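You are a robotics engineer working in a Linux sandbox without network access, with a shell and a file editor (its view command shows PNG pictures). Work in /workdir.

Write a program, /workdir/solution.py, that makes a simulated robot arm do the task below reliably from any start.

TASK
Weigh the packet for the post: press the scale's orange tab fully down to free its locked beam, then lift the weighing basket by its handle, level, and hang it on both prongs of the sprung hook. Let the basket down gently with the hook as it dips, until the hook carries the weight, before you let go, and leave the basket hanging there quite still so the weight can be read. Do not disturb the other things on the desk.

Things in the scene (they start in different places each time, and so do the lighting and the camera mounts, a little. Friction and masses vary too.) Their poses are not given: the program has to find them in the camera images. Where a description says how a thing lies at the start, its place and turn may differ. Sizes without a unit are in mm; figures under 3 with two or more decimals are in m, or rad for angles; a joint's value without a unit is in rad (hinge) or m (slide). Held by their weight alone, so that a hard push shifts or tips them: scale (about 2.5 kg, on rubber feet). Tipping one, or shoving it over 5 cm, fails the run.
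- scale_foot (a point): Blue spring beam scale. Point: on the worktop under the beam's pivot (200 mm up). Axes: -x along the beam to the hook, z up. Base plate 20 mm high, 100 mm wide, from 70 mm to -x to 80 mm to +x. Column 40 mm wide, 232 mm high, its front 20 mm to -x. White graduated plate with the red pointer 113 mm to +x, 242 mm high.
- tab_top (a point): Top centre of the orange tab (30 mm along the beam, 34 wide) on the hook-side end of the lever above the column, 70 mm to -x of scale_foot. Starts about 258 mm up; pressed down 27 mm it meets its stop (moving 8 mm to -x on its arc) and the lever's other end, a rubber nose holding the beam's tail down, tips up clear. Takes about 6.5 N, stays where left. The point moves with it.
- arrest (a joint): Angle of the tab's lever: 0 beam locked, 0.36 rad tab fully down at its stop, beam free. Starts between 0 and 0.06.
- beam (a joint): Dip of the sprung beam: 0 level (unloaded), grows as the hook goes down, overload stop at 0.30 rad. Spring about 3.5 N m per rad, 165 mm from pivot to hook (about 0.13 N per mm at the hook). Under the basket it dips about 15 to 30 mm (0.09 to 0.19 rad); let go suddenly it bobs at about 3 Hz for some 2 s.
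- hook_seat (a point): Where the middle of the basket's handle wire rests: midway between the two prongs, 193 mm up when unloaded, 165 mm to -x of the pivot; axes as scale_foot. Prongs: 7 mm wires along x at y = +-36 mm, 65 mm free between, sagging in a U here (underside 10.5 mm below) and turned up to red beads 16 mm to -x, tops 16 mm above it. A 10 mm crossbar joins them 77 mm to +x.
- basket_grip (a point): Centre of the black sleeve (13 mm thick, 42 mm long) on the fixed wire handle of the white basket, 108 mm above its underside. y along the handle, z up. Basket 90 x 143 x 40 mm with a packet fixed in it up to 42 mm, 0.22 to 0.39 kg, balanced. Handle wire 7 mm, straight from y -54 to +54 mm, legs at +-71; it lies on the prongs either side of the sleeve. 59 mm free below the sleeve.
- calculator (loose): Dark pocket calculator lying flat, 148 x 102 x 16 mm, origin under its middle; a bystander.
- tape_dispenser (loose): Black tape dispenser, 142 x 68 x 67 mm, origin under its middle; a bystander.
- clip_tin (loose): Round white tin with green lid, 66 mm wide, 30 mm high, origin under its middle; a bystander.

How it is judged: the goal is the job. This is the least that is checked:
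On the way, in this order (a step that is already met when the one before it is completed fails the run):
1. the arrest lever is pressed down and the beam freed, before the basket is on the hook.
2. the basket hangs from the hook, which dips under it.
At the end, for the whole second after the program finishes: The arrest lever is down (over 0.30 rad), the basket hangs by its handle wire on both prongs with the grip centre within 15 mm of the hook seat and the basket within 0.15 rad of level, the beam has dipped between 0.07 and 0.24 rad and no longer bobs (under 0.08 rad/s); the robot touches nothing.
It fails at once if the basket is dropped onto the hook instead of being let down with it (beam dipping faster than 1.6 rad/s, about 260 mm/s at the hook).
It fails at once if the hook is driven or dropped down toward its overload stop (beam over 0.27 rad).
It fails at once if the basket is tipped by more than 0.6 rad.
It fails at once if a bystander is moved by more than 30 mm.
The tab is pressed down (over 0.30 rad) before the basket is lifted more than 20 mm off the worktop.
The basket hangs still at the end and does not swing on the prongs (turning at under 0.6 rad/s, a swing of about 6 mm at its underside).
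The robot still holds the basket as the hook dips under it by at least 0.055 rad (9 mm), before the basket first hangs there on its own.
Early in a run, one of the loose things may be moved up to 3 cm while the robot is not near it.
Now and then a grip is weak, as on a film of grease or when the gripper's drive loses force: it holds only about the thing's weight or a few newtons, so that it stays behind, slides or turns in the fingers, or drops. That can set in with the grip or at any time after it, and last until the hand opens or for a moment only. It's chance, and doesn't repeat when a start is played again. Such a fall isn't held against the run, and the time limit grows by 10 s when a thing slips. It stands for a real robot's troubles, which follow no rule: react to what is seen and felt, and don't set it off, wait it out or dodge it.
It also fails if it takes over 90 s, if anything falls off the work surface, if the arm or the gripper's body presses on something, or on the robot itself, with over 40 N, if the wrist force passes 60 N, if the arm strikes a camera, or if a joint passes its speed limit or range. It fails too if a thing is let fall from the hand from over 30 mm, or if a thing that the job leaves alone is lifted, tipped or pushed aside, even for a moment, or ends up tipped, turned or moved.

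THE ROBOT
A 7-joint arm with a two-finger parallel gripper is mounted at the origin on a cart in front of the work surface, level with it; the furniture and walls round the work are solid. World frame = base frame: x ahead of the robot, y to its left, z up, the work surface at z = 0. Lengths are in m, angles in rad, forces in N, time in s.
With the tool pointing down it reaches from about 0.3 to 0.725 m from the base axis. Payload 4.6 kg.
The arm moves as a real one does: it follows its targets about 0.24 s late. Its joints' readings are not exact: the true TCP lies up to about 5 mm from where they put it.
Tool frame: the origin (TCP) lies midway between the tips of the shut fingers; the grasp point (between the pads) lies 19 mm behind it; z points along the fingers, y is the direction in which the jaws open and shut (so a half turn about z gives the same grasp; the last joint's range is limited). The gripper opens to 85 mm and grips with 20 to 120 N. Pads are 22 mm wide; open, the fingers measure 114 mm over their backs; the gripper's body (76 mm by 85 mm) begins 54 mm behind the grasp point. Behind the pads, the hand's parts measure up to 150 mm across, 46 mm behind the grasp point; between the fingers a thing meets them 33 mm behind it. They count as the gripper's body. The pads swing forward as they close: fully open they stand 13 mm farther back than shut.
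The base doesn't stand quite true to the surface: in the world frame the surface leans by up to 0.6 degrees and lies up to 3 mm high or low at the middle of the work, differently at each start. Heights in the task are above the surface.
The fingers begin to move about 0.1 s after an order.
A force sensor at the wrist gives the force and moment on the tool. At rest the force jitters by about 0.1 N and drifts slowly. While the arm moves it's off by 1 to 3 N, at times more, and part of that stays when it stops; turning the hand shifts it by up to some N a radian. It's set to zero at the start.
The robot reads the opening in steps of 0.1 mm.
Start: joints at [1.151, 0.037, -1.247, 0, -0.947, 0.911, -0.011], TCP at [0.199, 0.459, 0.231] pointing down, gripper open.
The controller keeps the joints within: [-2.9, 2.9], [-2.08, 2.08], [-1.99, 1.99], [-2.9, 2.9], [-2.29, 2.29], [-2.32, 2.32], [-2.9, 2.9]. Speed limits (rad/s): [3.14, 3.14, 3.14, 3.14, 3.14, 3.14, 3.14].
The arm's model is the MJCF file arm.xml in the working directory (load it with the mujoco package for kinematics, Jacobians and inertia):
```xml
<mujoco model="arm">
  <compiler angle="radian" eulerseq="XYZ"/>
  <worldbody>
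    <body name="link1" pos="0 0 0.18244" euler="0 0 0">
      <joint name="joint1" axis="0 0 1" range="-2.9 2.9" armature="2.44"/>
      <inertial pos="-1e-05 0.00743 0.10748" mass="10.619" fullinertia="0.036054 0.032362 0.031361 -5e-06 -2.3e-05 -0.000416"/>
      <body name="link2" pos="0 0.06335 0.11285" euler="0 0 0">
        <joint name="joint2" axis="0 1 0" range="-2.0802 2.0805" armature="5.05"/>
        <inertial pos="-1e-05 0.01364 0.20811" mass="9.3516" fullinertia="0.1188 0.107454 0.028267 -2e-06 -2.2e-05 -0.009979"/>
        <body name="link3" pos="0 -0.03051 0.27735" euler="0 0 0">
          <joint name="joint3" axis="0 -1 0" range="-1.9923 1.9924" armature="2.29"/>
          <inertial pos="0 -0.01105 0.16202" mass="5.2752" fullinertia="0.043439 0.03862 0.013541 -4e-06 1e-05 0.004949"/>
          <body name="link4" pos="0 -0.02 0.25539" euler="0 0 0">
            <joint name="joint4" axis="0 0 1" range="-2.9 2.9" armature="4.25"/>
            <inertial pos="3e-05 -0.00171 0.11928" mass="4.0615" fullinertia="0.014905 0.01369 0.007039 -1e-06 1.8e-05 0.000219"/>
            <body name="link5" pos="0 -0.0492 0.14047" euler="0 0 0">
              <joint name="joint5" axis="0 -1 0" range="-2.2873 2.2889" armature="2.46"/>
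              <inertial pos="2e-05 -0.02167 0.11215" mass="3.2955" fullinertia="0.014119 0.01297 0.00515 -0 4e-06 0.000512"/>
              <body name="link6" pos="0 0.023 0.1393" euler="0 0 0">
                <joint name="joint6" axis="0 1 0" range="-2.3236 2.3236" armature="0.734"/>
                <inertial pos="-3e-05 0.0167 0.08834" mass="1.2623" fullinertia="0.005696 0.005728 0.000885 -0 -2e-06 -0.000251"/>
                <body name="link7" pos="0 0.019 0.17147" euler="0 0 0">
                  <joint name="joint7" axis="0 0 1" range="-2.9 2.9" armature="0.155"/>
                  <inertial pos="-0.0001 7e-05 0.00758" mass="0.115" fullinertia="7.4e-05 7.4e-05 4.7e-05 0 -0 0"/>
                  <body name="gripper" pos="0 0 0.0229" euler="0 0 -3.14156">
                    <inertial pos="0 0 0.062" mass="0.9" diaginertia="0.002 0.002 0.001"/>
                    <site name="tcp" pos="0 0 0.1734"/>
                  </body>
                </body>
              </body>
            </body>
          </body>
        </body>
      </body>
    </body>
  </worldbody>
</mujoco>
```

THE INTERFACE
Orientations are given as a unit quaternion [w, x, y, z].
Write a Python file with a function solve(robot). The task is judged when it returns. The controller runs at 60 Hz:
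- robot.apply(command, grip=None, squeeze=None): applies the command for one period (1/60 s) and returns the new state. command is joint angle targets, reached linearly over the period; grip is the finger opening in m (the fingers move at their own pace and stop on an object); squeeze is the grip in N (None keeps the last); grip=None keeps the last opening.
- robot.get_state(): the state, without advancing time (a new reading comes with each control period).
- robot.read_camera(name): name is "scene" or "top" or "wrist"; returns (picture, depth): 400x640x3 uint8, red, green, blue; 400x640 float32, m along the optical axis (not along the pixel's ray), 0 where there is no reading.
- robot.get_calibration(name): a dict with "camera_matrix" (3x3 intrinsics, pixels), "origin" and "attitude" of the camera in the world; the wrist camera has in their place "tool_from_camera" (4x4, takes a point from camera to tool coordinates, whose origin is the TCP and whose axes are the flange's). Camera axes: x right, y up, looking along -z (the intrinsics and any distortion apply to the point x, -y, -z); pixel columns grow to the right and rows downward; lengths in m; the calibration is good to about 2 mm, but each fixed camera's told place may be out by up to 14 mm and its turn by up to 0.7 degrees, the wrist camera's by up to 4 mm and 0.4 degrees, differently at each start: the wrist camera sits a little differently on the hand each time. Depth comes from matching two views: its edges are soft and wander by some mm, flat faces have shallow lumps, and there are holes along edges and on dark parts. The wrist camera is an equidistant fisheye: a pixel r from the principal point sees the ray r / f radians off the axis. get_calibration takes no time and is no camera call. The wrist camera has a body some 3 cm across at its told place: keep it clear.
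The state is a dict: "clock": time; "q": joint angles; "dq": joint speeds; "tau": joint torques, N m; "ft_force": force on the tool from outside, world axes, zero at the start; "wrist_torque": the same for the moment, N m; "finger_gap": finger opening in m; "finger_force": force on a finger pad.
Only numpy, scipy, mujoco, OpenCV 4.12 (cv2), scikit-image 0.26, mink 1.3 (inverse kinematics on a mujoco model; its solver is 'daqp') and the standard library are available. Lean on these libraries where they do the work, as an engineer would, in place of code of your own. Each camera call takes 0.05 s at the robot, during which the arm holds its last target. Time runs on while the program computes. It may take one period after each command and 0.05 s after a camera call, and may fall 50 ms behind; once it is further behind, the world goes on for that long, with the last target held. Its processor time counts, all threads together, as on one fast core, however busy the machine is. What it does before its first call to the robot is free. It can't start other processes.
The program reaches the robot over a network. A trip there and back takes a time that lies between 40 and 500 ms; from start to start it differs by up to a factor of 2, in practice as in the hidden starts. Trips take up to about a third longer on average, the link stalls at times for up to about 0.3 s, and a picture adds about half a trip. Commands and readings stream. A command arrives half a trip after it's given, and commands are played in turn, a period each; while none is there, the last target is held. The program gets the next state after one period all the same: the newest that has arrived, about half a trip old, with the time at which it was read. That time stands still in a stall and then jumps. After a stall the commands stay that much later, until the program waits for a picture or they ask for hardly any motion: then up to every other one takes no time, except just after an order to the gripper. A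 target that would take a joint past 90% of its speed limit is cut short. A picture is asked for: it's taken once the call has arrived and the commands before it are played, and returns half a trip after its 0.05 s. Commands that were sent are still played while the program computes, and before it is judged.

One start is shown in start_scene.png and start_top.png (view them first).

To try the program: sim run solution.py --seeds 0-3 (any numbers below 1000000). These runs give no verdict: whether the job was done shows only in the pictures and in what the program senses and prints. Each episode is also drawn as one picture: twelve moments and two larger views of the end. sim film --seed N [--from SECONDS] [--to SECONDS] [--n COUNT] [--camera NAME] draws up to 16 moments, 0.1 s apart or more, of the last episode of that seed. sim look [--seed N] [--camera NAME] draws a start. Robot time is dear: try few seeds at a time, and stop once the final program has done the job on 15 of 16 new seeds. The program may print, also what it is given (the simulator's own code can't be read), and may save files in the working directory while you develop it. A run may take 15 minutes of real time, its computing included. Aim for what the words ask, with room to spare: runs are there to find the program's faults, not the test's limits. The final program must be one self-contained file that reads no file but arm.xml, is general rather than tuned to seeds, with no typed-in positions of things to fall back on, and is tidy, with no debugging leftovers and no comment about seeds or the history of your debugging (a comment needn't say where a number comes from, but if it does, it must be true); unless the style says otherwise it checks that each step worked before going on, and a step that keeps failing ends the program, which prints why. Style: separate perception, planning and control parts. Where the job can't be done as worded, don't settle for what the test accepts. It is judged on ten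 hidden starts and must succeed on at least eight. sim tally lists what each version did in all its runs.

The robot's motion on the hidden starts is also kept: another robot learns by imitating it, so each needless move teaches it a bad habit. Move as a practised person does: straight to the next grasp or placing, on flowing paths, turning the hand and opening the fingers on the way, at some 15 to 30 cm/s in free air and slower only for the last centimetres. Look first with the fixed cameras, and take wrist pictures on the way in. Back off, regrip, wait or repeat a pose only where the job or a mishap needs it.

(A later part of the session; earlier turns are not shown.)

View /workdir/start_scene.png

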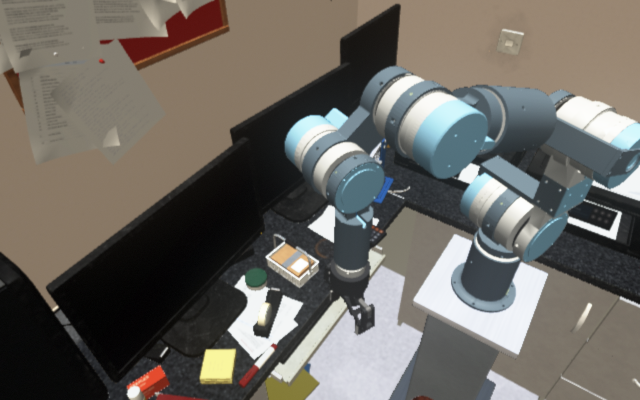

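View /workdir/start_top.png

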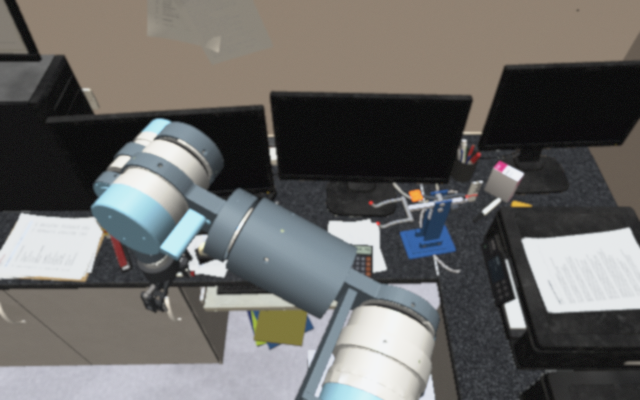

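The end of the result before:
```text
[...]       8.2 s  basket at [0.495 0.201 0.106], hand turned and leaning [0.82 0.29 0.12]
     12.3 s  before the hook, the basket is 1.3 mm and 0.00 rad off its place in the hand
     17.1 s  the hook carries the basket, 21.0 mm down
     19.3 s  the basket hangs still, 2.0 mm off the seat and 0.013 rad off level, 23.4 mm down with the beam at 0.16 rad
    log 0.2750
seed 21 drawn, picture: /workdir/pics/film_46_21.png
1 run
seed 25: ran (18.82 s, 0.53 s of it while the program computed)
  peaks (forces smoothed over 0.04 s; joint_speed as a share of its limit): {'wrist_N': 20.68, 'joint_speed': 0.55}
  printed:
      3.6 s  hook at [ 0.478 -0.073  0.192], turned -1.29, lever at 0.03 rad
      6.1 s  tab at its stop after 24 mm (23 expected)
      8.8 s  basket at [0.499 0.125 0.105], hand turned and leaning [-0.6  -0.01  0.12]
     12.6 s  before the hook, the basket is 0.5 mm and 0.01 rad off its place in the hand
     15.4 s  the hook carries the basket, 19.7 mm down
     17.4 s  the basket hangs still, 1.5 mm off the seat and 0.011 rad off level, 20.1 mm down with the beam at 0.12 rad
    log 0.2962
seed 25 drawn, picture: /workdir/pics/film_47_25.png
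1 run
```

```bash
cd /workdir; ls -t data | head -4; sim film --seed 2000 --from 9.8 --to 11.4 --n 16 --camera wrist; sim film --seed 2000 --from 3.0 --to 4.5 --n 16 --camera wrist; grep -n "def put_back" -A18 solution.py
```

View /workdir/pics/film_45_2000.png

```text
run_0.2962.pkl
run_0.2750.pkl
run_0.3090.pkl
run_0.3198.pkl
picture: /workdir/pics/part_4_2000.png
picture: /workdir/pics/part_5_2000.png
1042:    def put_back(self):
1043-        """Take the basket back the way it came and set it down by feel."""
1044-        arm, trail, self.trail = self.arm, self.trail, []
1045-        origin = trail[0]
1046-        height = min(0.03, max(pose[2] for pose in trail) - origin[2])
1047-        way = [pose for pose in trail[::-12] if np.linalg.norm((pose - origin)[:3]) > 0.04]
1048-
1049-        def lost():
1050-            return arm.gap < HELD_GAP[0]
1051-
1052-        legs = [Leg(pose, 0.18 if np.linalg.norm(pose[:2] - self.hook[:2, 3]) > 0.05 else 0.07)
1053-                for pose in way + [shifted(origin, height * UP)]]
1054-        if arm.follow(legs, stop=lost, limit=30.0):
1055-            arm.feel_down(origin[2] + 0.001, lambda: lost() or (arm.force(3) - self.empty_force)[2] > 2.0)
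1056-
1057-    def hang_from_desk(self):
1058-        """Carry the basket to just before the hook, check grip and hook in one picture, and hang it."""
1059-        arm, hold = self.arm, self.hold
1060-        entry = plan_threading(self.hook, hold, self.near_hook).entry
```

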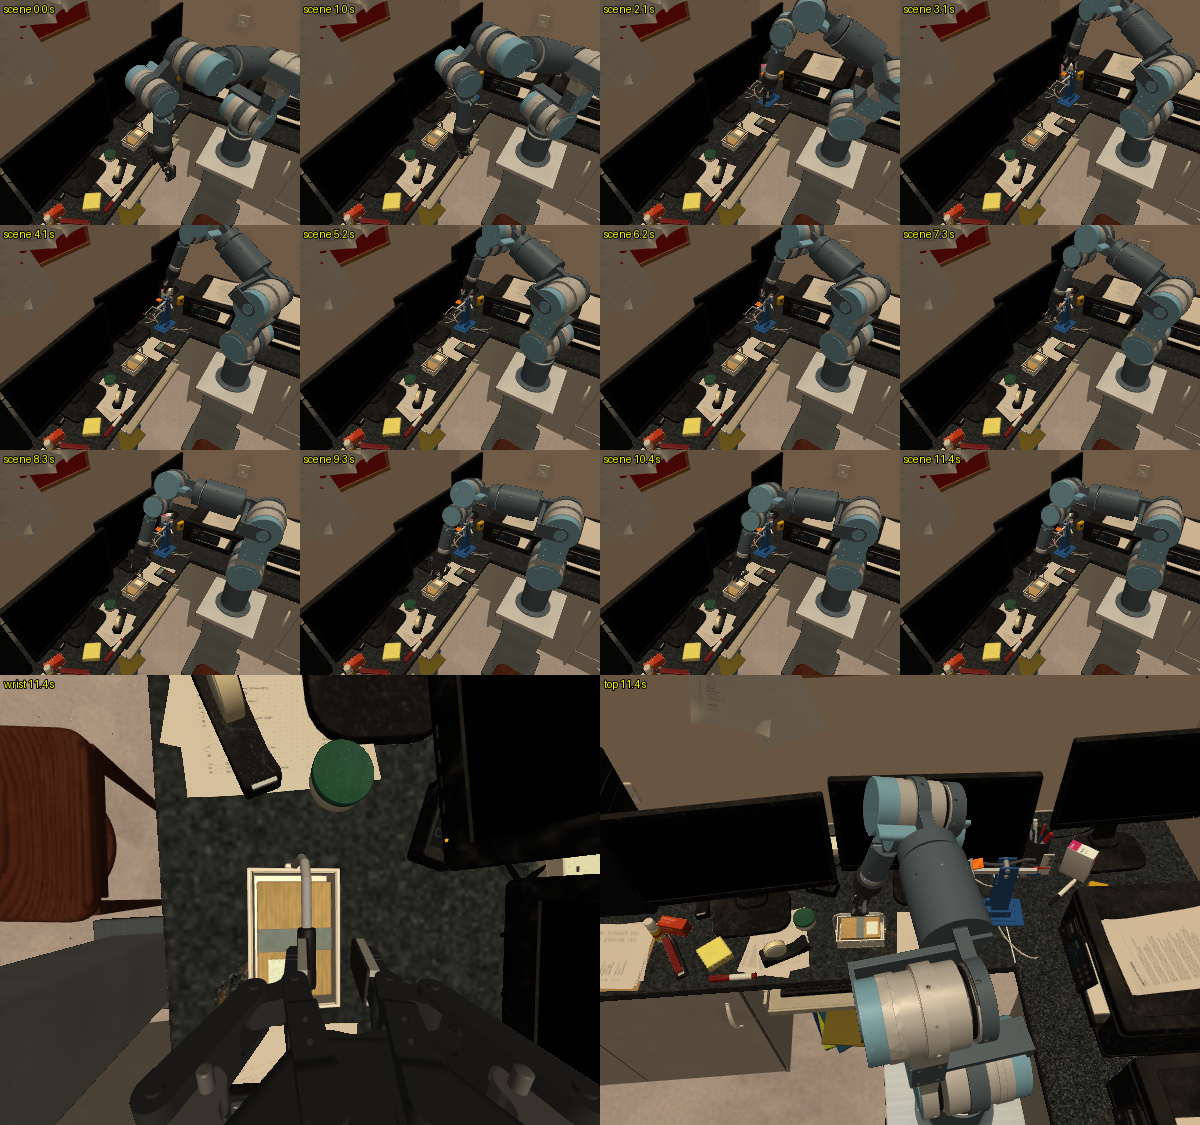

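```bash
cd /workdir && cat -n solution.py | sed -n 1,600p
```

```bash
cd /workdir && cat -n solution.py | sed -n 600,1200p
```

```text
     1	"""Weigh the packet: free the scale's beam, then hang the basket on its sprung hook.
     2	
     3	Parts: geometry, perception, planning, control, and the job that ties them together.
     4	
     5	Frames (4x4, z up):
     6	  hook    origin at the unloaded hook seat, x along the beam towards the column
     7	  basket  origin at the centre of the sleeve, x along the handle
     8	A hand pose is the vector (x, y, z, yaw, pitch, roll) of the TCP. With zero pitch and roll
     9	the hand points down and yaw is the bearing of its camera side; pitch leans the hand away
    10	from the camera side, roll leans it to the left of it.
    11	"""
    12	from collections import deque, namedtuple
    13	from contextlib import suppress
    14	from itertools import product
    15	
    16	import cv2
    17	import mink
    18	import mujoco
    19	import numpy as np
    20	from scipy import ndimage
    21	from scipy.spatial import cKDTree
    22	from scipy.spatial.transform import Rotation
    23	
    24	cv2.setNumThreads(1)
    25	
    26	
    27	class Failure(Exception):
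    28	    """The job cannot go on."""
    29	
    30	
    31	class Mishap(Exception):
    32	    """A step went wrong in a way that another attempt may put right."""
    33	
    34	
    35	# ======================================================================== geometry
    36	
    37	UP = np.array([0.0, 0.0, 1.0])
    38	POINT_DOWN = np.diag([1.0, -1.0, -1.0])
    39	
    40	SEAT_HEIGHT = 0.193
    41	BEAM_PIVOT = np.array([0.165, 0.0, 0.007])          # hook frame
    42	LEVER_PIVOT = np.array([0.165, 0.0, 0.0295])        # hook frame
    43	TAB_TOP = np.array([0.095, 0.0, 0.065])             # hook frame, beam locked
    44	LEVER_STOP = 0.36
    45	HOOK_RATE = 130.0                                   # N/m at the seat
    46	
    47	SLEEVE_HEIGHT = 0.108
    48	PACKET_TOP = -0.066                                 # basket frame
    49	PACKET_HALF = np.array([0.055, 0.036])
    50	
    51	PAD_FACE_X = 0.0103                                 # tool frame: side of the pads facing the camera
    52	PAD_ROOT_Z = -0.0375                                # tool frame: rear edge of the shut pads
    53	FINGERTIP = np.array([[x, y, 0.0] for x in (-0.011, 0.011) for y in (-0.007, 0.007)])
    54	
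    55	
    56	def frame(position=(0, 0, 0), yaw=0.0):
    57	    c, s = np.cos(yaw), np.sin(yaw)
    58	    T = np.eye(4)
    59	    T[:2, :2] = [[c, -s], [s, c]]
    60	    T[:3, 3] = position
    61	    return T
    62	
    63	
    64	def moved(T, points):
    65	    return points @ T[:3, :3].T + T[:3, 3]
    66	
    67	
    68	def local(T, points):
    69	    return (points - T[:3, 3]) @ T[:3, :3]
    70	
    71	
    72	def heading(T):
    73	    return np.arctan2(T[1, 0], T[0, 0])
    74	
    75	
    76	def tilt(T):
    77	    return np.arccos(np.clip(T[2, 2], -1, 1))
    78	
    79	
    80	def wrap(angle):
    81	    return (angle + np.pi) % (2 * np.pi) - np.pi
    82	
    83	
    84	def levelled(T):
    85	    return frame(T[:3, 3], heading(T))
    86	
    87	
    88	def facing(basket, yaw):
    89	    """The basket's frame, or its half turn, whichever has its x nearer to the bearing yaw."""
    90	    return basket if np.cos(heading(basket) - yaw) >= 0 else basket @ frame(yaw=np.pi)
    91	
    92	
    93	def dipped(point, pivot, angle):
    94	    """A point of the beam or the lever (hook frame) once its hook-side end is down by angle."""
    95	    return pivot + Rotation.from_rotvec([0, -angle, 0]).apply(point - pivot)
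    96	
    97	
    98	def hand_rotation(poses):
    99	    return Rotation.from_euler("ZXY", poses[..., [3, 5, 4]] * [1, -1, -1]).as_matrix() @ POINT_DOWN
   100	
   101	
   102	def hand_frame(pose):
   103	    T = frame(pose[:3])
   104	    T[:3, :3] = hand_rotation(pose)
   105	    return T
   106	
   107	
   108	def hand_pose(T, near_yaw):
   109	    yaw, roll, pitch = Rotation.from_matrix(T[:3, :3] @ POINT_DOWN).as_euler("ZXY")
   110	    return np.r_[T[:3, 3], near_yaw + wrap(yaw - near_yaw), -pitch, -roll]
   111	
   112	
   113	def shifted(pose, offset):
   114	    return pose + np.r_[offset, 0, 0, 0]
   115	
   116	
   117	def backed_off(pose, distance):
   118	    return shifted(pose, -distance * hand_rotation(pose)[:, 2])
   119	
   120	
   121	# ====================================================================== perception
   122	
   123	class Shape:
   124	    """A thing's visible surface as a union of small spheres, for fitting to depth points."""
   125	
   126	    def __init__(self, *parts):
   127	        self.spheres = np.vstack(parts)
   128	        self.tree = cKDTree(self.spheres[:, :3])
   129	        self.low = self.spheres[:, :3].min(0)
   130	        self.high = self.spheres[:, :3].max(0)
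   131	
   132	    @staticmethod
   133	    def wire(corners, radius):
   134	        """Spheres along a bent wire whose corners and radius are given in mm."""
   135	        corners = np.array(corners) / 1000
   136	        runs = [np.linspace(a, b, int(np.linalg.norm(b - a) / 0.0005) + 2)
   137	                for a, b in zip(corners, corners[1:])]
   138	        centres = np.vstack(runs)
   139	        return np.c_[centres, np.full(len(centres), radius / 1000)]
   140	
   141	    @staticmethod
   142	    def plate(half, top, radius=0.003):
   143	        x, y = (np.arange(-h + radius, h - radius + 1e-6, 0.001) for h in half)
   144	        return np.array([[a, b, top - radius, radius] for a in x for b in y])
   145	
   146	    def around(self, T, points, margin):
   147	        p = local(T, points)
   148	        return np.all((p > self.low - margin) & (p < self.high + margin), axis=1)
   149	
   150	    def fit(self, T, points, eye):
   151	        """Robust ICP from the guess T. Returns the frame and the points that lie on the shape.
   152	
   153	        The coarse stages fit the spheres' centres to points pushed a wire's radius
   154	        along their rays, so that a point cannot settle on a wire's hidden side.
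   155	        """
   156	        rays = (points - eye) / np.linalg.norm(points - eye, axis=1, keepdims=True)
   157	        damping = np.diag([1, 1, 1, 0.005, 0.005, 0.005])
   158	        for gate, coarse in ((0.02, True), (0.01, True), (0.006, True), (0.003, False), (0.0025, False)):
   159	            for _ in range(8):
   160	                p = local(T, points + 0.003 * coarse * rays)
   161	                distance, index = self.tree.query(p, distance_upper_bound=gate + 0.007)
   162	                found = np.isfinite(distance)
   163	                p, distance, spheres = p[found], distance[found], self.spheres[index[found]]
   164	                normal = (p - spheres[:, :3]) / (distance[:, None] + 1e-9)
   165	                error = distance if coarse else distance - spheres[:, 3]
   166	                seen = np.sum(normal * (rays[found] @ T[:3, :3]), axis=1) < -0.2
   167	                weight = np.clip(1 - (error / gate) ** 2, 0, 1) ** 2 * (seen | coarse)
   168	                J = np.c_[normal, np.cross(p, normal)]
   169	                step = np.linalg.solve(J.T @ (J * weight[:, None]) + damping, J.T @ (weight * error))
   170	                update = frame(step[:3])
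   171	                update[:3, :3] = Rotation.from_rotvec(step[3:]).as_matrix()
   172	                T = T @ update
   173	                if np.linalg.norm(step[:3]) + 0.05 * np.linalg.norm(step[3:]) < 0.04 * gate:
   174	                    break
   175	        return T, p[seen & (np.abs(error) < 0.002)]
   176	
   177	
   178	class Outline:
   179	    """A thing seen from above, as templates at several turns.
   180	
   181	    weight(xy) is positive on the thing. Gaps up to bridge wide among the points count as filled.
   182	    """
   183	
   184	    def __init__(self, weight, cell, reach, yaws, bridge=0.0):
   185	        self.cell, self.size, self.yaws = cell, round(reach / cell), yaws
   186	        self.bridge = cv2.getStructuringElement(cv2.MORPH_ELLIPSE, (2 * round(bridge / cell / 2) + 1,) * 2)
   187	        xy = np.dstack(np.mgrid[-self.size:self.size + 1, -self.size:self.size + 1]) * cell
   188	        templates = [weight(xy @ frame(yaw=yaw)[:2, :2]) for yaw in yaws]
   189	        self.templates = [(template / template.clip(0).sum()).astype(np.float32) for template in templates]
   190	
   191	    def place(self, xy, low, high):
   192	        """The best match with its origin between two corners: the share of it that is covered, and its frame."""
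   193	        shape = np.rint((high - low) / self.cell).astype(int) + 2 * self.size + 1
   194	        cells = np.rint((xy - low) / self.cell).astype(int) + self.size
   195	        cells = cells[np.all((cells >= 0) & (cells < shape), axis=1)]
   196	        grid = np.zeros(shape, np.float32)
   197	        grid[cells[:, 0], cells[:, 1]] = 1
   198	        grid = cv2.morphologyEx(grid, cv2.MORPH_CLOSE, self.bridge)
   199	        scores = np.array([cv2.matchTemplate(grid, template, cv2.TM_CCORR) for template in self.templates])
   200	        turn, *cell = np.unravel_index(np.argmax(scores), scores.shape)
   201	        return scores.max(), frame([*(low + np.array(cell) * self.cell), 0], self.yaws[turn])
   202	
   203	
   204	# Centre lines (x, z) in mm.
   205	PRONG_PROFILE = [(-16, 11.5), (-11, 2), (-6, -4.5), (-2, -7), (2, -7), (8, -4.5), (20, 2), (38, 7), (77, 7)]
   206	ARCH_PROFILE = [(71, -68), (71, -17), (66, -5), (54, 0)]
   207	
   208	HOOK = Shape(
   209	    *(Shape.wire([(x, y, z) for x, z in PRONG_PROFILE], 3.5) for y in (-36, 36)),
   210	    Shape.wire([(77, -36, 7), (77, 36, 7)], 5))
   211	
   212	BASKET = Shape(
   213	    *(Shape.wire([(side * x, 0, z) for x, z in ARCH_PROFILE + [(21, 0)]], 3.5) for side in (-1, 1)),
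   214	    Shape.wire([(-20, 0, 0), (20, 0, 0)], 6.5),
   215	    Shape.wire([(x * 66.5, y * 42.5, -70) for x, y in ((1, 1), (1, -1), (-1, -1), (-1, 1), (1, 1))], 2.5),
   216	    Shape.plate(PACKET_HALF, PACKET_TOP))
   217	
   218	ORANGE = (6, 120, 130), (28, 255, 255)              # HSV bounds
   219	BLUE = (95, 100, 30), (125, 255, 255)
   220	TAN = (9, 55, 100), (26, 190, 255)
   221	
   222	
   223	def hook_weight(xy):
   224	    return np.exp(-(cKDTree(HOOK.spheres[:, :2]).query(xy)[0] / 0.004) ** 2)
   225	
   226	
   227	def packet_weight(xy):
   228	    outside = np.max(np.abs(xy) - PACKET_HALF, axis=-1)
   229	    return np.clip(-outside / 0.005, -1, 1) * (outside < 0.04)
   230	
   231	
   232	HOOK_OUTLINE = Outline(hook_weight, 0.004, 0.096, np.arange(-0.4, 0.41, 0.08))
   233	PACKET_OUTLINE = Outline(packet_weight, 0.005, 0.1, np.arange(0, np.pi, np.pi / 24), bridge=0.04)
   234	
   235	
   236	class Camera:
   237	    """A camera's rays and mount. The mount is in the world, or in the tool for the wrist camera."""
   238	
   239	    def __init__(self, calibration):
   240	        self.K = calibration["camera_matrix"]
   241	        self.on_hand = "tool_from_camera" in calibration
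   242	        v, u = np.mgrid[:400, :640]
   243	        x, y = (u - self.K[0, 2]) / self.K[0, 0], (v - self.K[1, 2]) / self.K[1, 1]
   244	        if self.on_hand:
   245	            self.mount = np.array(calibration["tool_from_camera"], float)
   246	            angle = np.hypot(x, y) + 1e-9
   247	            x, y = x * np.tan(angle) / angle, y * np.tan(angle) / angle
   248	        else:
   249	            self.mount = frame(calibration["origin"])
   250	            self.mount[:3, :3] = Rotation.from_quat(calibration["attitude"], scalar_first=True).as_matrix()
   251	        self.rays = np.dstack([x, -y, -np.ones_like(x)]).astype(np.float32)
   252	
   253	    def cloud(self, depth, T):
   254	        return cv2.transform(self.rays * depth[..., None], T[:3])
   255	
   256	    def fisheye_pixels(self, tool_points):
   257	        p = local(self.mount, tool_points)
   258	        r = np.hypot(p[..., 0], p[..., 1])
   259	        scale = np.arctan2(r, -p[..., 2]) / r
   260	        return ((self.K[0, 2] + self.K[0, 0] * scale * p[..., 0]).astype(np.float32),
   261	                (self.K[1, 2] - self.K[1, 1] * scale * p[..., 1]).astype(np.float32))
   262	
   263	
   264	class View:
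   265	    """One picture as coloured world points, without the hand's own if it is a wrist picture."""
   266	
   267	    def __init__(self, camera, picture, depth, hand):
   268	        T = hand @ camera.mount if camera.on_hand else camera.mount
   269	        self.eye = T[:3, 3]
   270	        self.hand = hand
   271	        self.points = camera.cloud(depth, T)
   272	        self.hsv = cv2.cvtColor(picture, cv2.COLOR_RGB2HSV)
   273	        self.valid = depth > 0
   274	        kernel = np.ones((3, 3), np.uint8)
   275	        spread = cv2.dilate(depth, kernel) - cv2.erode(np.where(self.valid, depth, np.float32(9)), kernel)
   276	        self.smooth = spread < 0.003 + 0.025 * depth
   277	        if camera.on_hand:
   278	            tool = camera.cloud(depth, camera.mount)
   279	            fingers = cv2.inRange(tool, (-0.018, -0.06, -0.2), (0.018, 0.06, 0.008))
   280	            body = cv2.inRange(tool, (-0.045, -0.08, -0.2), (0.04, 0.08, -0.04))
   281	            self.valid &= (fingers | body) == 0
   282	
   283	    def coloured(self, low, high):
   284	        return self.valid & (cv2.inRange(self.hsv, low, high) > 0)
   285	
   286	    def near(self, centre, radius, low, high):
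   287	        """Mask of the box reaching radius around centre, between two heights."""
   288	        x, y = float(centre[0]), float(centre[1])
   289	        box = cv2.inRange(self.points, (x - radius, y - radius, float(low)), (x + radius, y + radius, float(high)))
   290	        return self.valid & (box > 0)
   291	
   292	
   293	def thinned(points, count):
   294	    return points[::max(1, len(points) // count)].astype(float)
   295	
   296	
   297	def wrist_mount_error(camera, picture, depth):
   298	    """Where the shut pads appear in the tool frame, less where they really are."""
   299	    tool = camera.cloud(depth, camera.mount)
   300	    face = (cv2.inRange(tool, (-0.005, -0.005, -0.030), (0.025, 0.005, -0.012)) > 0) & (depth > 0)
   301	    if face.sum() < 50:
   302	        raise Mishap("the finger pads are not in the wrist picture")
   303	    x = float(np.median(tool[face][:, 0]))
   304	    y, z = np.arange(-0.02, 0.02, 0.0002), np.arange(-0.05, -0.012, 0.0002)
   305	    grid = np.dstack([np.full((len(z), len(y)), x), *np.meshgrid(y, z)])
   306	    grey = cv2.remap(picture.mean(2, dtype=np.float32), *camera.fisheye_pixels(grid), cv2.INTER_LINEAR)
   307	
   308	    # Across the fingers: two light pads with a dark seam between them.
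   309	    across = grey[z > -0.028].mean(0)
   310	    centres = y[np.abs(y) < 0.008]
   311	    off = np.abs(y - centres[:, None])
   312	    pads, seam = (off > 0.0016) & (off < 0.006), off < 0.0013
   313	    best = np.argmax(pads @ across / pads.sum(1) - seam @ across / seam.sum(1))
   314	
   315	    # Along them: the pads' sides end where their lit rear faces begin.
< truncated lines 316-325 >
....connectedComponentsWithStats(mask.astype(np.uint8))
   326	    if count < 2 or stats[1:, cv2.CC_STAT_AREA].max() < 15:
   327	        raise Mishap("the orange tab is not in sight")
   328	    return view.points[labels == 1 + np.argmax(stats[1:, cv2.CC_STAT_AREA])].astype(float)
   329	
   330	
   331	def hook_from_tab(tab, yaw):
   332	    return frame([tab[0], tab[1], SEAT_HEIGHT + TAB_TOP[2]], yaw) @ frame(-TAB_TOP)
   333	
   334	
   335	def spot_scale(view):
   336	    """The hook's frame, roughly, from a fixed camera: the tab and the line of the beam."""
   337	    tab = np.median(find_tab(view), axis=0)
   338	    upper = view.near(tab, 0.19, tab[2] - 0.085, tab[2] + 0.01)
   339	    beam = view.points[upper & (view.hsv[..., 2] > 70)][:, :2]
   340	    column = view.points[upper & view.coloured(*BLUE)][:, :2]
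   341	    if len(column) < 10:
   342	        raise Mishap("no blue column beside the orange tab")
   343	    axis = column.mean(0) - tab[:2]
   344	    for width in (0.07, 0.05, 0.04):
   345	        across = np.array([-axis[1], axis[0]]) / np.linalg.norm(axis)
   346	        band = beam[np.abs((beam - tab[:2]) @ across) < width]
   347	        line = np.linalg.svd(band - band.mean(0), full_matrices=False)[2][0]
   348	        axis = line * np.sign(line @ axis)
   349	    return hook_from_tab(tab, np.arctan2(axis[1], axis[0]))
   350	
   351	
   352	def fit_hook(view, guess, basket=None):
   353	    """The hook's frame from a wrist picture, starting at a close guess. A hung basket is left out."""
   354	    z = guess[2, 3]
   355	    points = view.points[view.near(guess[:3, 3], 0.12, z - 0.025, z + 0.045) & view.smooth]
   356	    points = points[HOOK.around(guess, points, 0.012)]
   357	    if basket is not None:
   358	        points = points[np.abs(local(basket, points)[:, 1]) > 0.009]
   359	    points = thinned(points, 800)
   360	    hook, on_wire = HOOK.fit(guess, points, view.eye)
   361	    if np.sum(on_wire[:, 0] < 0.03) < 30 or len(on_wire) < 0.5 * len(points):
   362	        raise Mishap("the hook's prongs could not be made out")
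   363	    return hook
   364	
   365	
   366	def measure_hook(view, guess):
   367	    """The unloaded hook's frame from a wrist picture, within some centimetres of a guess."""
   368	    z = guess[2, 3]
   369	    points = local(guess, view.points[view.near(guess[:3, 3], 0.15, z - 0.012, z + 0.024) & view.smooth])
   370	    _, shift = HOOK_OUTLINE.place(points[:, :2], np.full(2, -0.042), np.full(2, 0.042))
   371	    hook = fit_hook(view, guess @ shift)
   372	    if tilt(hook) > 0.08:
   373	        raise Mishap("the hook does not look level")
   374	    return levelled(hook)
   375	
   376	
   377	def measure_scale(view, rough):
   378	    """The hook's frame and the lever's angle, from a wrist picture taken above the tab."""
   379	    tab = np.median(find_tab(view), axis=0)
   380	    hook = measure_hook(view, hook_from_tab(tab, heading(rough)))
   381	    return hook, lever_angle(view, hook)
   382	
   383	
   384	def lever_angle(view, hook):
   385	    """The arrest lever's angle, from the height of the tab's top face."""
   386	    tab = local(hook, find_tab(view))
   387	    tab = tab[np.abs(tab[:, 1]) < 0.012] - LEVER_PIVOT
   388	    if len(tab) < 15:
   389	        raise Mishap("the orange tab is not over the beam")
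   390	    angles = np.arange(-0.05, 0.45, 0.004)
   391	    normals = np.c_[-np.sin(angles), np.zeros_like(angles), np.cos(angles)]
   392	    on_face = np.abs(thinned(tab, 400) @ normals.T - (TAB_TOP - LEVER_PIVOT)[2])
   393	    return angles[np.argmax(np.exp(-(on_face / 0.0015) ** 2).sum(0))]
   394	
   395	
   396	def spot_basket(view):
   397	    """The basket's frame, roughly: the best match of the tan packet's outline, seen from above."""
   398	    mask = view.coloured(*TAN) & view.near((0, 0), 0.75, 0.015, 0.18)
   399	    tan, saturation = view.points[mask].astype(float), view.hsv[mask][:, 1]
   400	    if len(tan) < 60:
   401	        raise Mishap("the basket is not in sight")
   402	    _, basket = PACKET_OUTLINE.place(tan[:, :2], tan[:, :2].min(0), tan[:, :2].max(0))
   403	
   404	    # Match again without the pale, tinted walls, and with the depth's lumps ironed out.
   405	    centre = basket[:2, 3]
   406	    close = np.linalg.norm(tan[:, :2] - centre, axis=1) < 0.1
   407	    tan = tan[close & (saturation > 0.7 * np.percentile(saturation[close], 70))]
   408	    top = np.median(tan[:, 2])
   409	    flat = view.eye + (tan - view.eye) * ((top - view.eye[2]) / (tan[:, 2:] - view.eye[2]))
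   410	    covered, basket = PACKET_OUTLINE.place(flat[:, :2], centre - 0.05, centre + 0.05)
   411	    if covered < 0.35:
   412	        raise Mishap("the basket is not in sight")
   413	    basket[2, 3] = top - PACKET_TOP
   414	    return basket
   415	
   416	
   417	def fit_basket(view, guess):
   418	    """The basket's frame from a wrist picture, starting at a guess within a centimetre or so."""
   419	    z = guess[2, 3]
   420	    points = view.points[view.near(guess[:3, 3], 0.11, z - 0.1, z + 0.03) & view.smooth]
   421	    points = points[BASKET.around(guess, points, 0.018)]
   422	    high = local(guess, points)[:, 2] > PACKET_TOP + 0.03
   423	    points = np.vstack([thinned(points[high], 400), thinned(points[~high], 800)])
   424	    basket, on_shape = BASKET.fit(guess, points, view.eye)
   425	    if np.sum(on_shape[:, 2] > -0.02) < 80 or np.sum(on_shape[:, 2] < PACKET_TOP + 0.003) < 200:
   426	        raise Mishap("the basket's handle could not be made out")
   427	    return basket
   428	
   429	
   430	def measure_basket(view):
   431	    """The basket's frame from a wrist picture, wherever it stands or hangs."""
   432	    guess = spot_basket(view)
   433	    packet = view.points[view.near(guess[:3, 3], 0.05, 0.02, 0.18) & view.smooth & view.coloured(*TAN)]
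   434	    if len(packet) < 100:
   435	        raise Mishap("too little of the packet is in sight")
   436	    packet = thinned(packet, 600)
   437	    for _ in range(4):
   438	        centre = packet.mean(0)
   439	        normal = np.linalg.svd(packet - centre, full_matrices=False)[2][2]
   440	        error = np.abs((packet - centre) @ normal)
   441	        packet = packet[error <= 2.5 * np.median(error)]
   442	    top = guess[:3, 3] + PACKET_TOP * UP
   443	    guess[:3, :3] = Rotation.align_vectors(normal * np.sign(normal[2]), UP)[0].as_matrix() @ guess[:3, :3]
   444	    guess[:3, 3] = top - PACKET_TOP * guess[:3, 2]
   445	    return fit_basket(view, guess)
   446	
   447	
   448	def standing_points(view, links):
   449	    """A thinned cloud of what stands well above the desk, apart from the arm."""
   450	    cell = 0.008
   451	    mask = view.near((0, 0), 0.75, 0.055, 0.6) & view.smooth
   452	    points = view.points[::2, ::2][mask[::2, ::2]]
   453	    keys = np.floor(points / cell).astype(np.int64) @ [1, 1000, 1000000]
   454	    points = points[np.unique(keys, return_index=True)[1]].astype(float)
   455	    points = points[np.hypot(points[:, 0], points[:, 1]) > 0.28]
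   456	    if len(links):
   457	        points = points[cKDTree(links).query(points, distance_upper_bound=0.14)[0] > 0.14]
   458	    return points[cKDTree(points).query(points, 6, distance_upper_bound=0.02)[0][:, -1] < 0.02]
   459	
   460	
   461	def solid(points, spacing):
   462	    """The surfaces backed up away from the robot, so that their far side does not pass for free space."""
   463	    outward = points * [1, 1, 0] / np.hypot(points[:, 0], points[:, 1])[:, None]
   464	    return np.vstack([points + depth * outward for depth in np.arange(0, 0.1, spacing)])
   465	
   466	
   467	def without_scale(points, hook):
   468	    return points[np.any(np.abs(local(hook, points) - [0.13, 0, -0.06]) > [0.18, 0.056, 0.18], axis=1)]
   469	
   470	
   471	def without_basket(points, basket):
   472	    return points[np.any(np.abs(local(basket, points) - [0, 0, -0.04]) > [0.09, 0.06, 0.075], axis=1)]
   473	
   474	
   475	# ======================================================================== planning
   476	
   477	FREE_SPEED = 0.28
   478	CARRY_SPEED = 0.22
   479	TURN_SPEED = 1.5
   480	GRIP_DEPTH = 0.020                  # sleeve behind the fingertips
   481	THREAD_HEIGHT = 0.034               # handle above the seat, so the prongs pass between it and the packet
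   482	WRIST_RANGE = 2.4
   483	MOST_LEAN = 0.62
   484	PITCHES = (0.0, 0.15, 0.3, 0.45)
   485	ROLLS = (0.12, 0.28, 0.44)          # always away from the column, to keep the knuckles off the tab
   486	
   487	# Spheres (x, y, z, radius) that cover the hand, its camera and the wrist, and the basket.
   488	HAND_SPHERES = np.array([
   489	    [0, 0, -0.02, 0.025], [0, -0.045, -0.085, 0.028], [0, 0.045, -0.085, 0.028], [0, 0, -0.11, 0.048],
   490	    [0, 0, -0.17, 0.05], [0, 0, -0.23, 0.05], [0, 0, -0.29, 0.055], [0, 0, -0.37, 0.085],
   491	    [0.082, -0.02, -0.143, 0.026]])
   492	BASKET_SPHERES = np.array(
   493	    [[x, y, z, 0.01] for x in (-0.06, 0, 0.06) for y in (-0.036, 0.036) for z in (-0.075, -0.098)]
   494	    + [[x, 0, z, 0.005] for x in (-0.07, 0.07) for z in (-0.015, -0.04, -0.07)])
   495	
   496	Leg = namedtuple("Leg", "pose speed")
   497	Hold = namedtuple("Hold", "grasp_yaw hang_yaw hand")    # hand: the tool's frame in the basket's
   498	Threading = namedtuple("Threading", "entry at_beads over_seat side clearance")
   499	
   500	
   501	class Obstacles:
   502	    def __init__(self, points):
   503	        self.tree = cKDTree(points, balanced_tree=False)
   504	
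   505	    def clearance(self, poses, spheres, margin):
   506	        """For each hand pose, the least gap to the tool-frame spheres, up to the margin."""
   507	        poses = np.atleast_2d(poses)
   508	        centres = np.einsum("nij,kj->nki", hand_rotation(poses), spheres[:, :3]) + poses[:, None, :3]
   509	        distance = self.tree.query(centres, distance_upper_bound=margin + spheres[:, 3].max())[0]
   510	        return np.minimum((distance - spheres[:, 3]).min(1), margin)
   511	
   512	    def crowding(self, poses, spheres, margin):
   513	        """How far the spheres intrude on the margin: mean square over the poses, 1 for touching."""
   514	        return np.mean((1 - self.clearance(poses, spheres, margin) / margin) ** 2)
   515	
   516	
   517	def prongs_of(hook):
   518	    return Obstacles(moved(hook, HOOK.spheres[::10, :3]))
   519	
   520	
   521	def carried_spheres(hold):
   522	    return np.c_[local(hold.hand, BASKET_SPHERES[:, :3]), BASKET_SPHERES[:, 3]]
   523	
   524	
   525	def wrist_yaws(position, yaw):
   526	    """The hand's yaws along a line, either way round, that the last joint can reach at position."""
   527	    bearing = np.arctan2(position[1], position[0])
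   528	    turns = (wrap(yaw - bearing), wrap(yaw + np.pi - bearing))
   529	    return [bearing + turn for turn in sorted(turns, key=abs) if abs(turn) < WRIST_RANGE]
   530	
   531	
   532	def plan_tab_lookout(hook, obstacles):
   533	    """A pose above the tab, jaws along the beam, leaning only as far as the camera needs room."""
   534	    tab = moved(hook, TAB_TOP)
   535	    yaw = wrist_yaws(tab, heading(hook) + np.pi / 2)[0]
   536	
   537	    def cost(pitch):
   538	        poses = [np.r_[tab + z * UP, yaw, pitch, 0] for z in (-0.03, 0.05)]
   539	        return 10 * obstacles.crowding(poses, HAND_SPHERES, 0.06) + pitch
   540	
   541	    return backed_off(np.r_[moved(hook, TAB_TOP - [0.015, 0, 0]), yaw, min(PITCHES, key=cost), 0], 0.06)
   542	
   543	
   544	def press_pose(hook, angle, attitude):
   545	    """The pose in which the shut fingertips touch the middle of the tab at a lever angle."""
   546	    top = dipped(TAB_TOP, LEVER_PIVOT, angle)
   547	    normal = hook[:3, :3] @ (dipped(TAB_TOP + UP, LEVER_PIVOT, angle) - top)
   548	    pose = np.r_[moved(hook, top), attitude]
   549	    return shifted(pose, normal * np.max(-FINGERTIP @ hand_rotation(pose).T @ normal))
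   550	
   551	
   552	def grasp_pose(basket, hold):
   553	    return hand_pose(facing(basket, hold.grasp_yaw) @ hold.hand, hold.grasp_yaw)
   554	
   555	
   556	def hang_pose(hook, hold, place, turn=0.0):
   557	    """The pose that holds the basket level, with its sleeve at a place in the hook's frame."""
   558	    return hand_pose(facing(hook @ frame(place, np.pi / 2 + turn), hold.hang_yaw) @ hold.hand, hold.hang_yaw)
   559	
   560	
   561	def plan_hold(basket, hook, yaw_now, obstacles):
   562	    """The side and lean of the hand on the sleeve that leave room both at the basket and at the hook."""
   563	    prongs = prongs_of(hook)
   564	    hang_yaw = wrist_yaws(hook[:3, 3], heading(hook) + np.pi / 2)[0]
   565	    side = np.sign(np.sin(hang_yaw - heading(hook)))
   566	    options = []
   567	    for grasp_yaw, pitch, roll in product(wrist_yaws(basket[:3, 3], heading(basket)), PITCHES, ROLLS):
   568	        if pitch + roll > MOST_LEAN:
   569	            continue
   570	        hand = hand_frame(backed_off(np.array([0, 0, 0, 0, pitch, side * roll]), -GRIP_DEPTH))
   571	        hold = Hold(grasp_yaw, hang_yaw, hand)
   572	        grasp = grasp_pose(basket, hold)
   573	        at_basket = [grasp, backed_off(grasp, 0.07), shifted(grasp, 0.07 * UP)]
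   574	        at_hook = [hang_pose(hook, hold, place) for place in ([-0.05, 0, THREAD_HEIGHT], [0, 0, -0.03])]
   575	        crowding = (obstacles.crowding(at_basket, HAND_SPHERES, 0.045)
   576	                    + obstacles.crowding(at_hook, HAND_SPHERES, 0.045)
   577	                    + prongs.crowding(at_basket, HAND_SPHERES[1:], 0.03))
   578	        turning = abs(grasp_yaw - yaw_now) + abs(hang_yaw - grasp_yaw)
   579	        options.append((20 * crowding + 0.25 * turning + pitch + roll, hold))
   580	    return min(options, key=lambda option: option[0])[1]
   581	
   582	
   583	def plan_via(start, end, crowding):
   584	    """A pose between two others, on the straight line unless crowding(poses) favours a bend."""
   585	    options = []
   586	    for share, inward, rise in product((0.25, 0.6), (0, 0.03, 0.06, 0.1), (0, 0.03)):
   587	        via = start + share * (end - start)
   588	        via = shifted(via, np.r_[-inward * via[:2] / np.linalg.norm(via[:2]), rise])
   589	        poses = np.vstack([np.linspace(start, via, 6)[1:], np.linspace(via, end, 7)[1:-1]])
   590	        options.append((10 * crowding(poses) + 4 * (inward + rise), via))
   591	    return min(options, key=lambda option: option[0])[1]
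   592	
   593	
   594	def plan_reach(start, end, hook, obstacles):
   595	    """Legs for the empty hand, staying high until it is past the prongs."""
   596	    legs = []
   597	    way = np.linalg.norm(end[:2] - start[:2])
   598	    to_hook = np.linalg.norm(hook[:2, 3] - start[:2])
   599	    if to_hook < 0.12 and start[2] > hook[2, 3] + 0.02:
   600	        start = start + min((to_hook + 0.06) / (way + 1e-6), 0.9) * (end - start)
```

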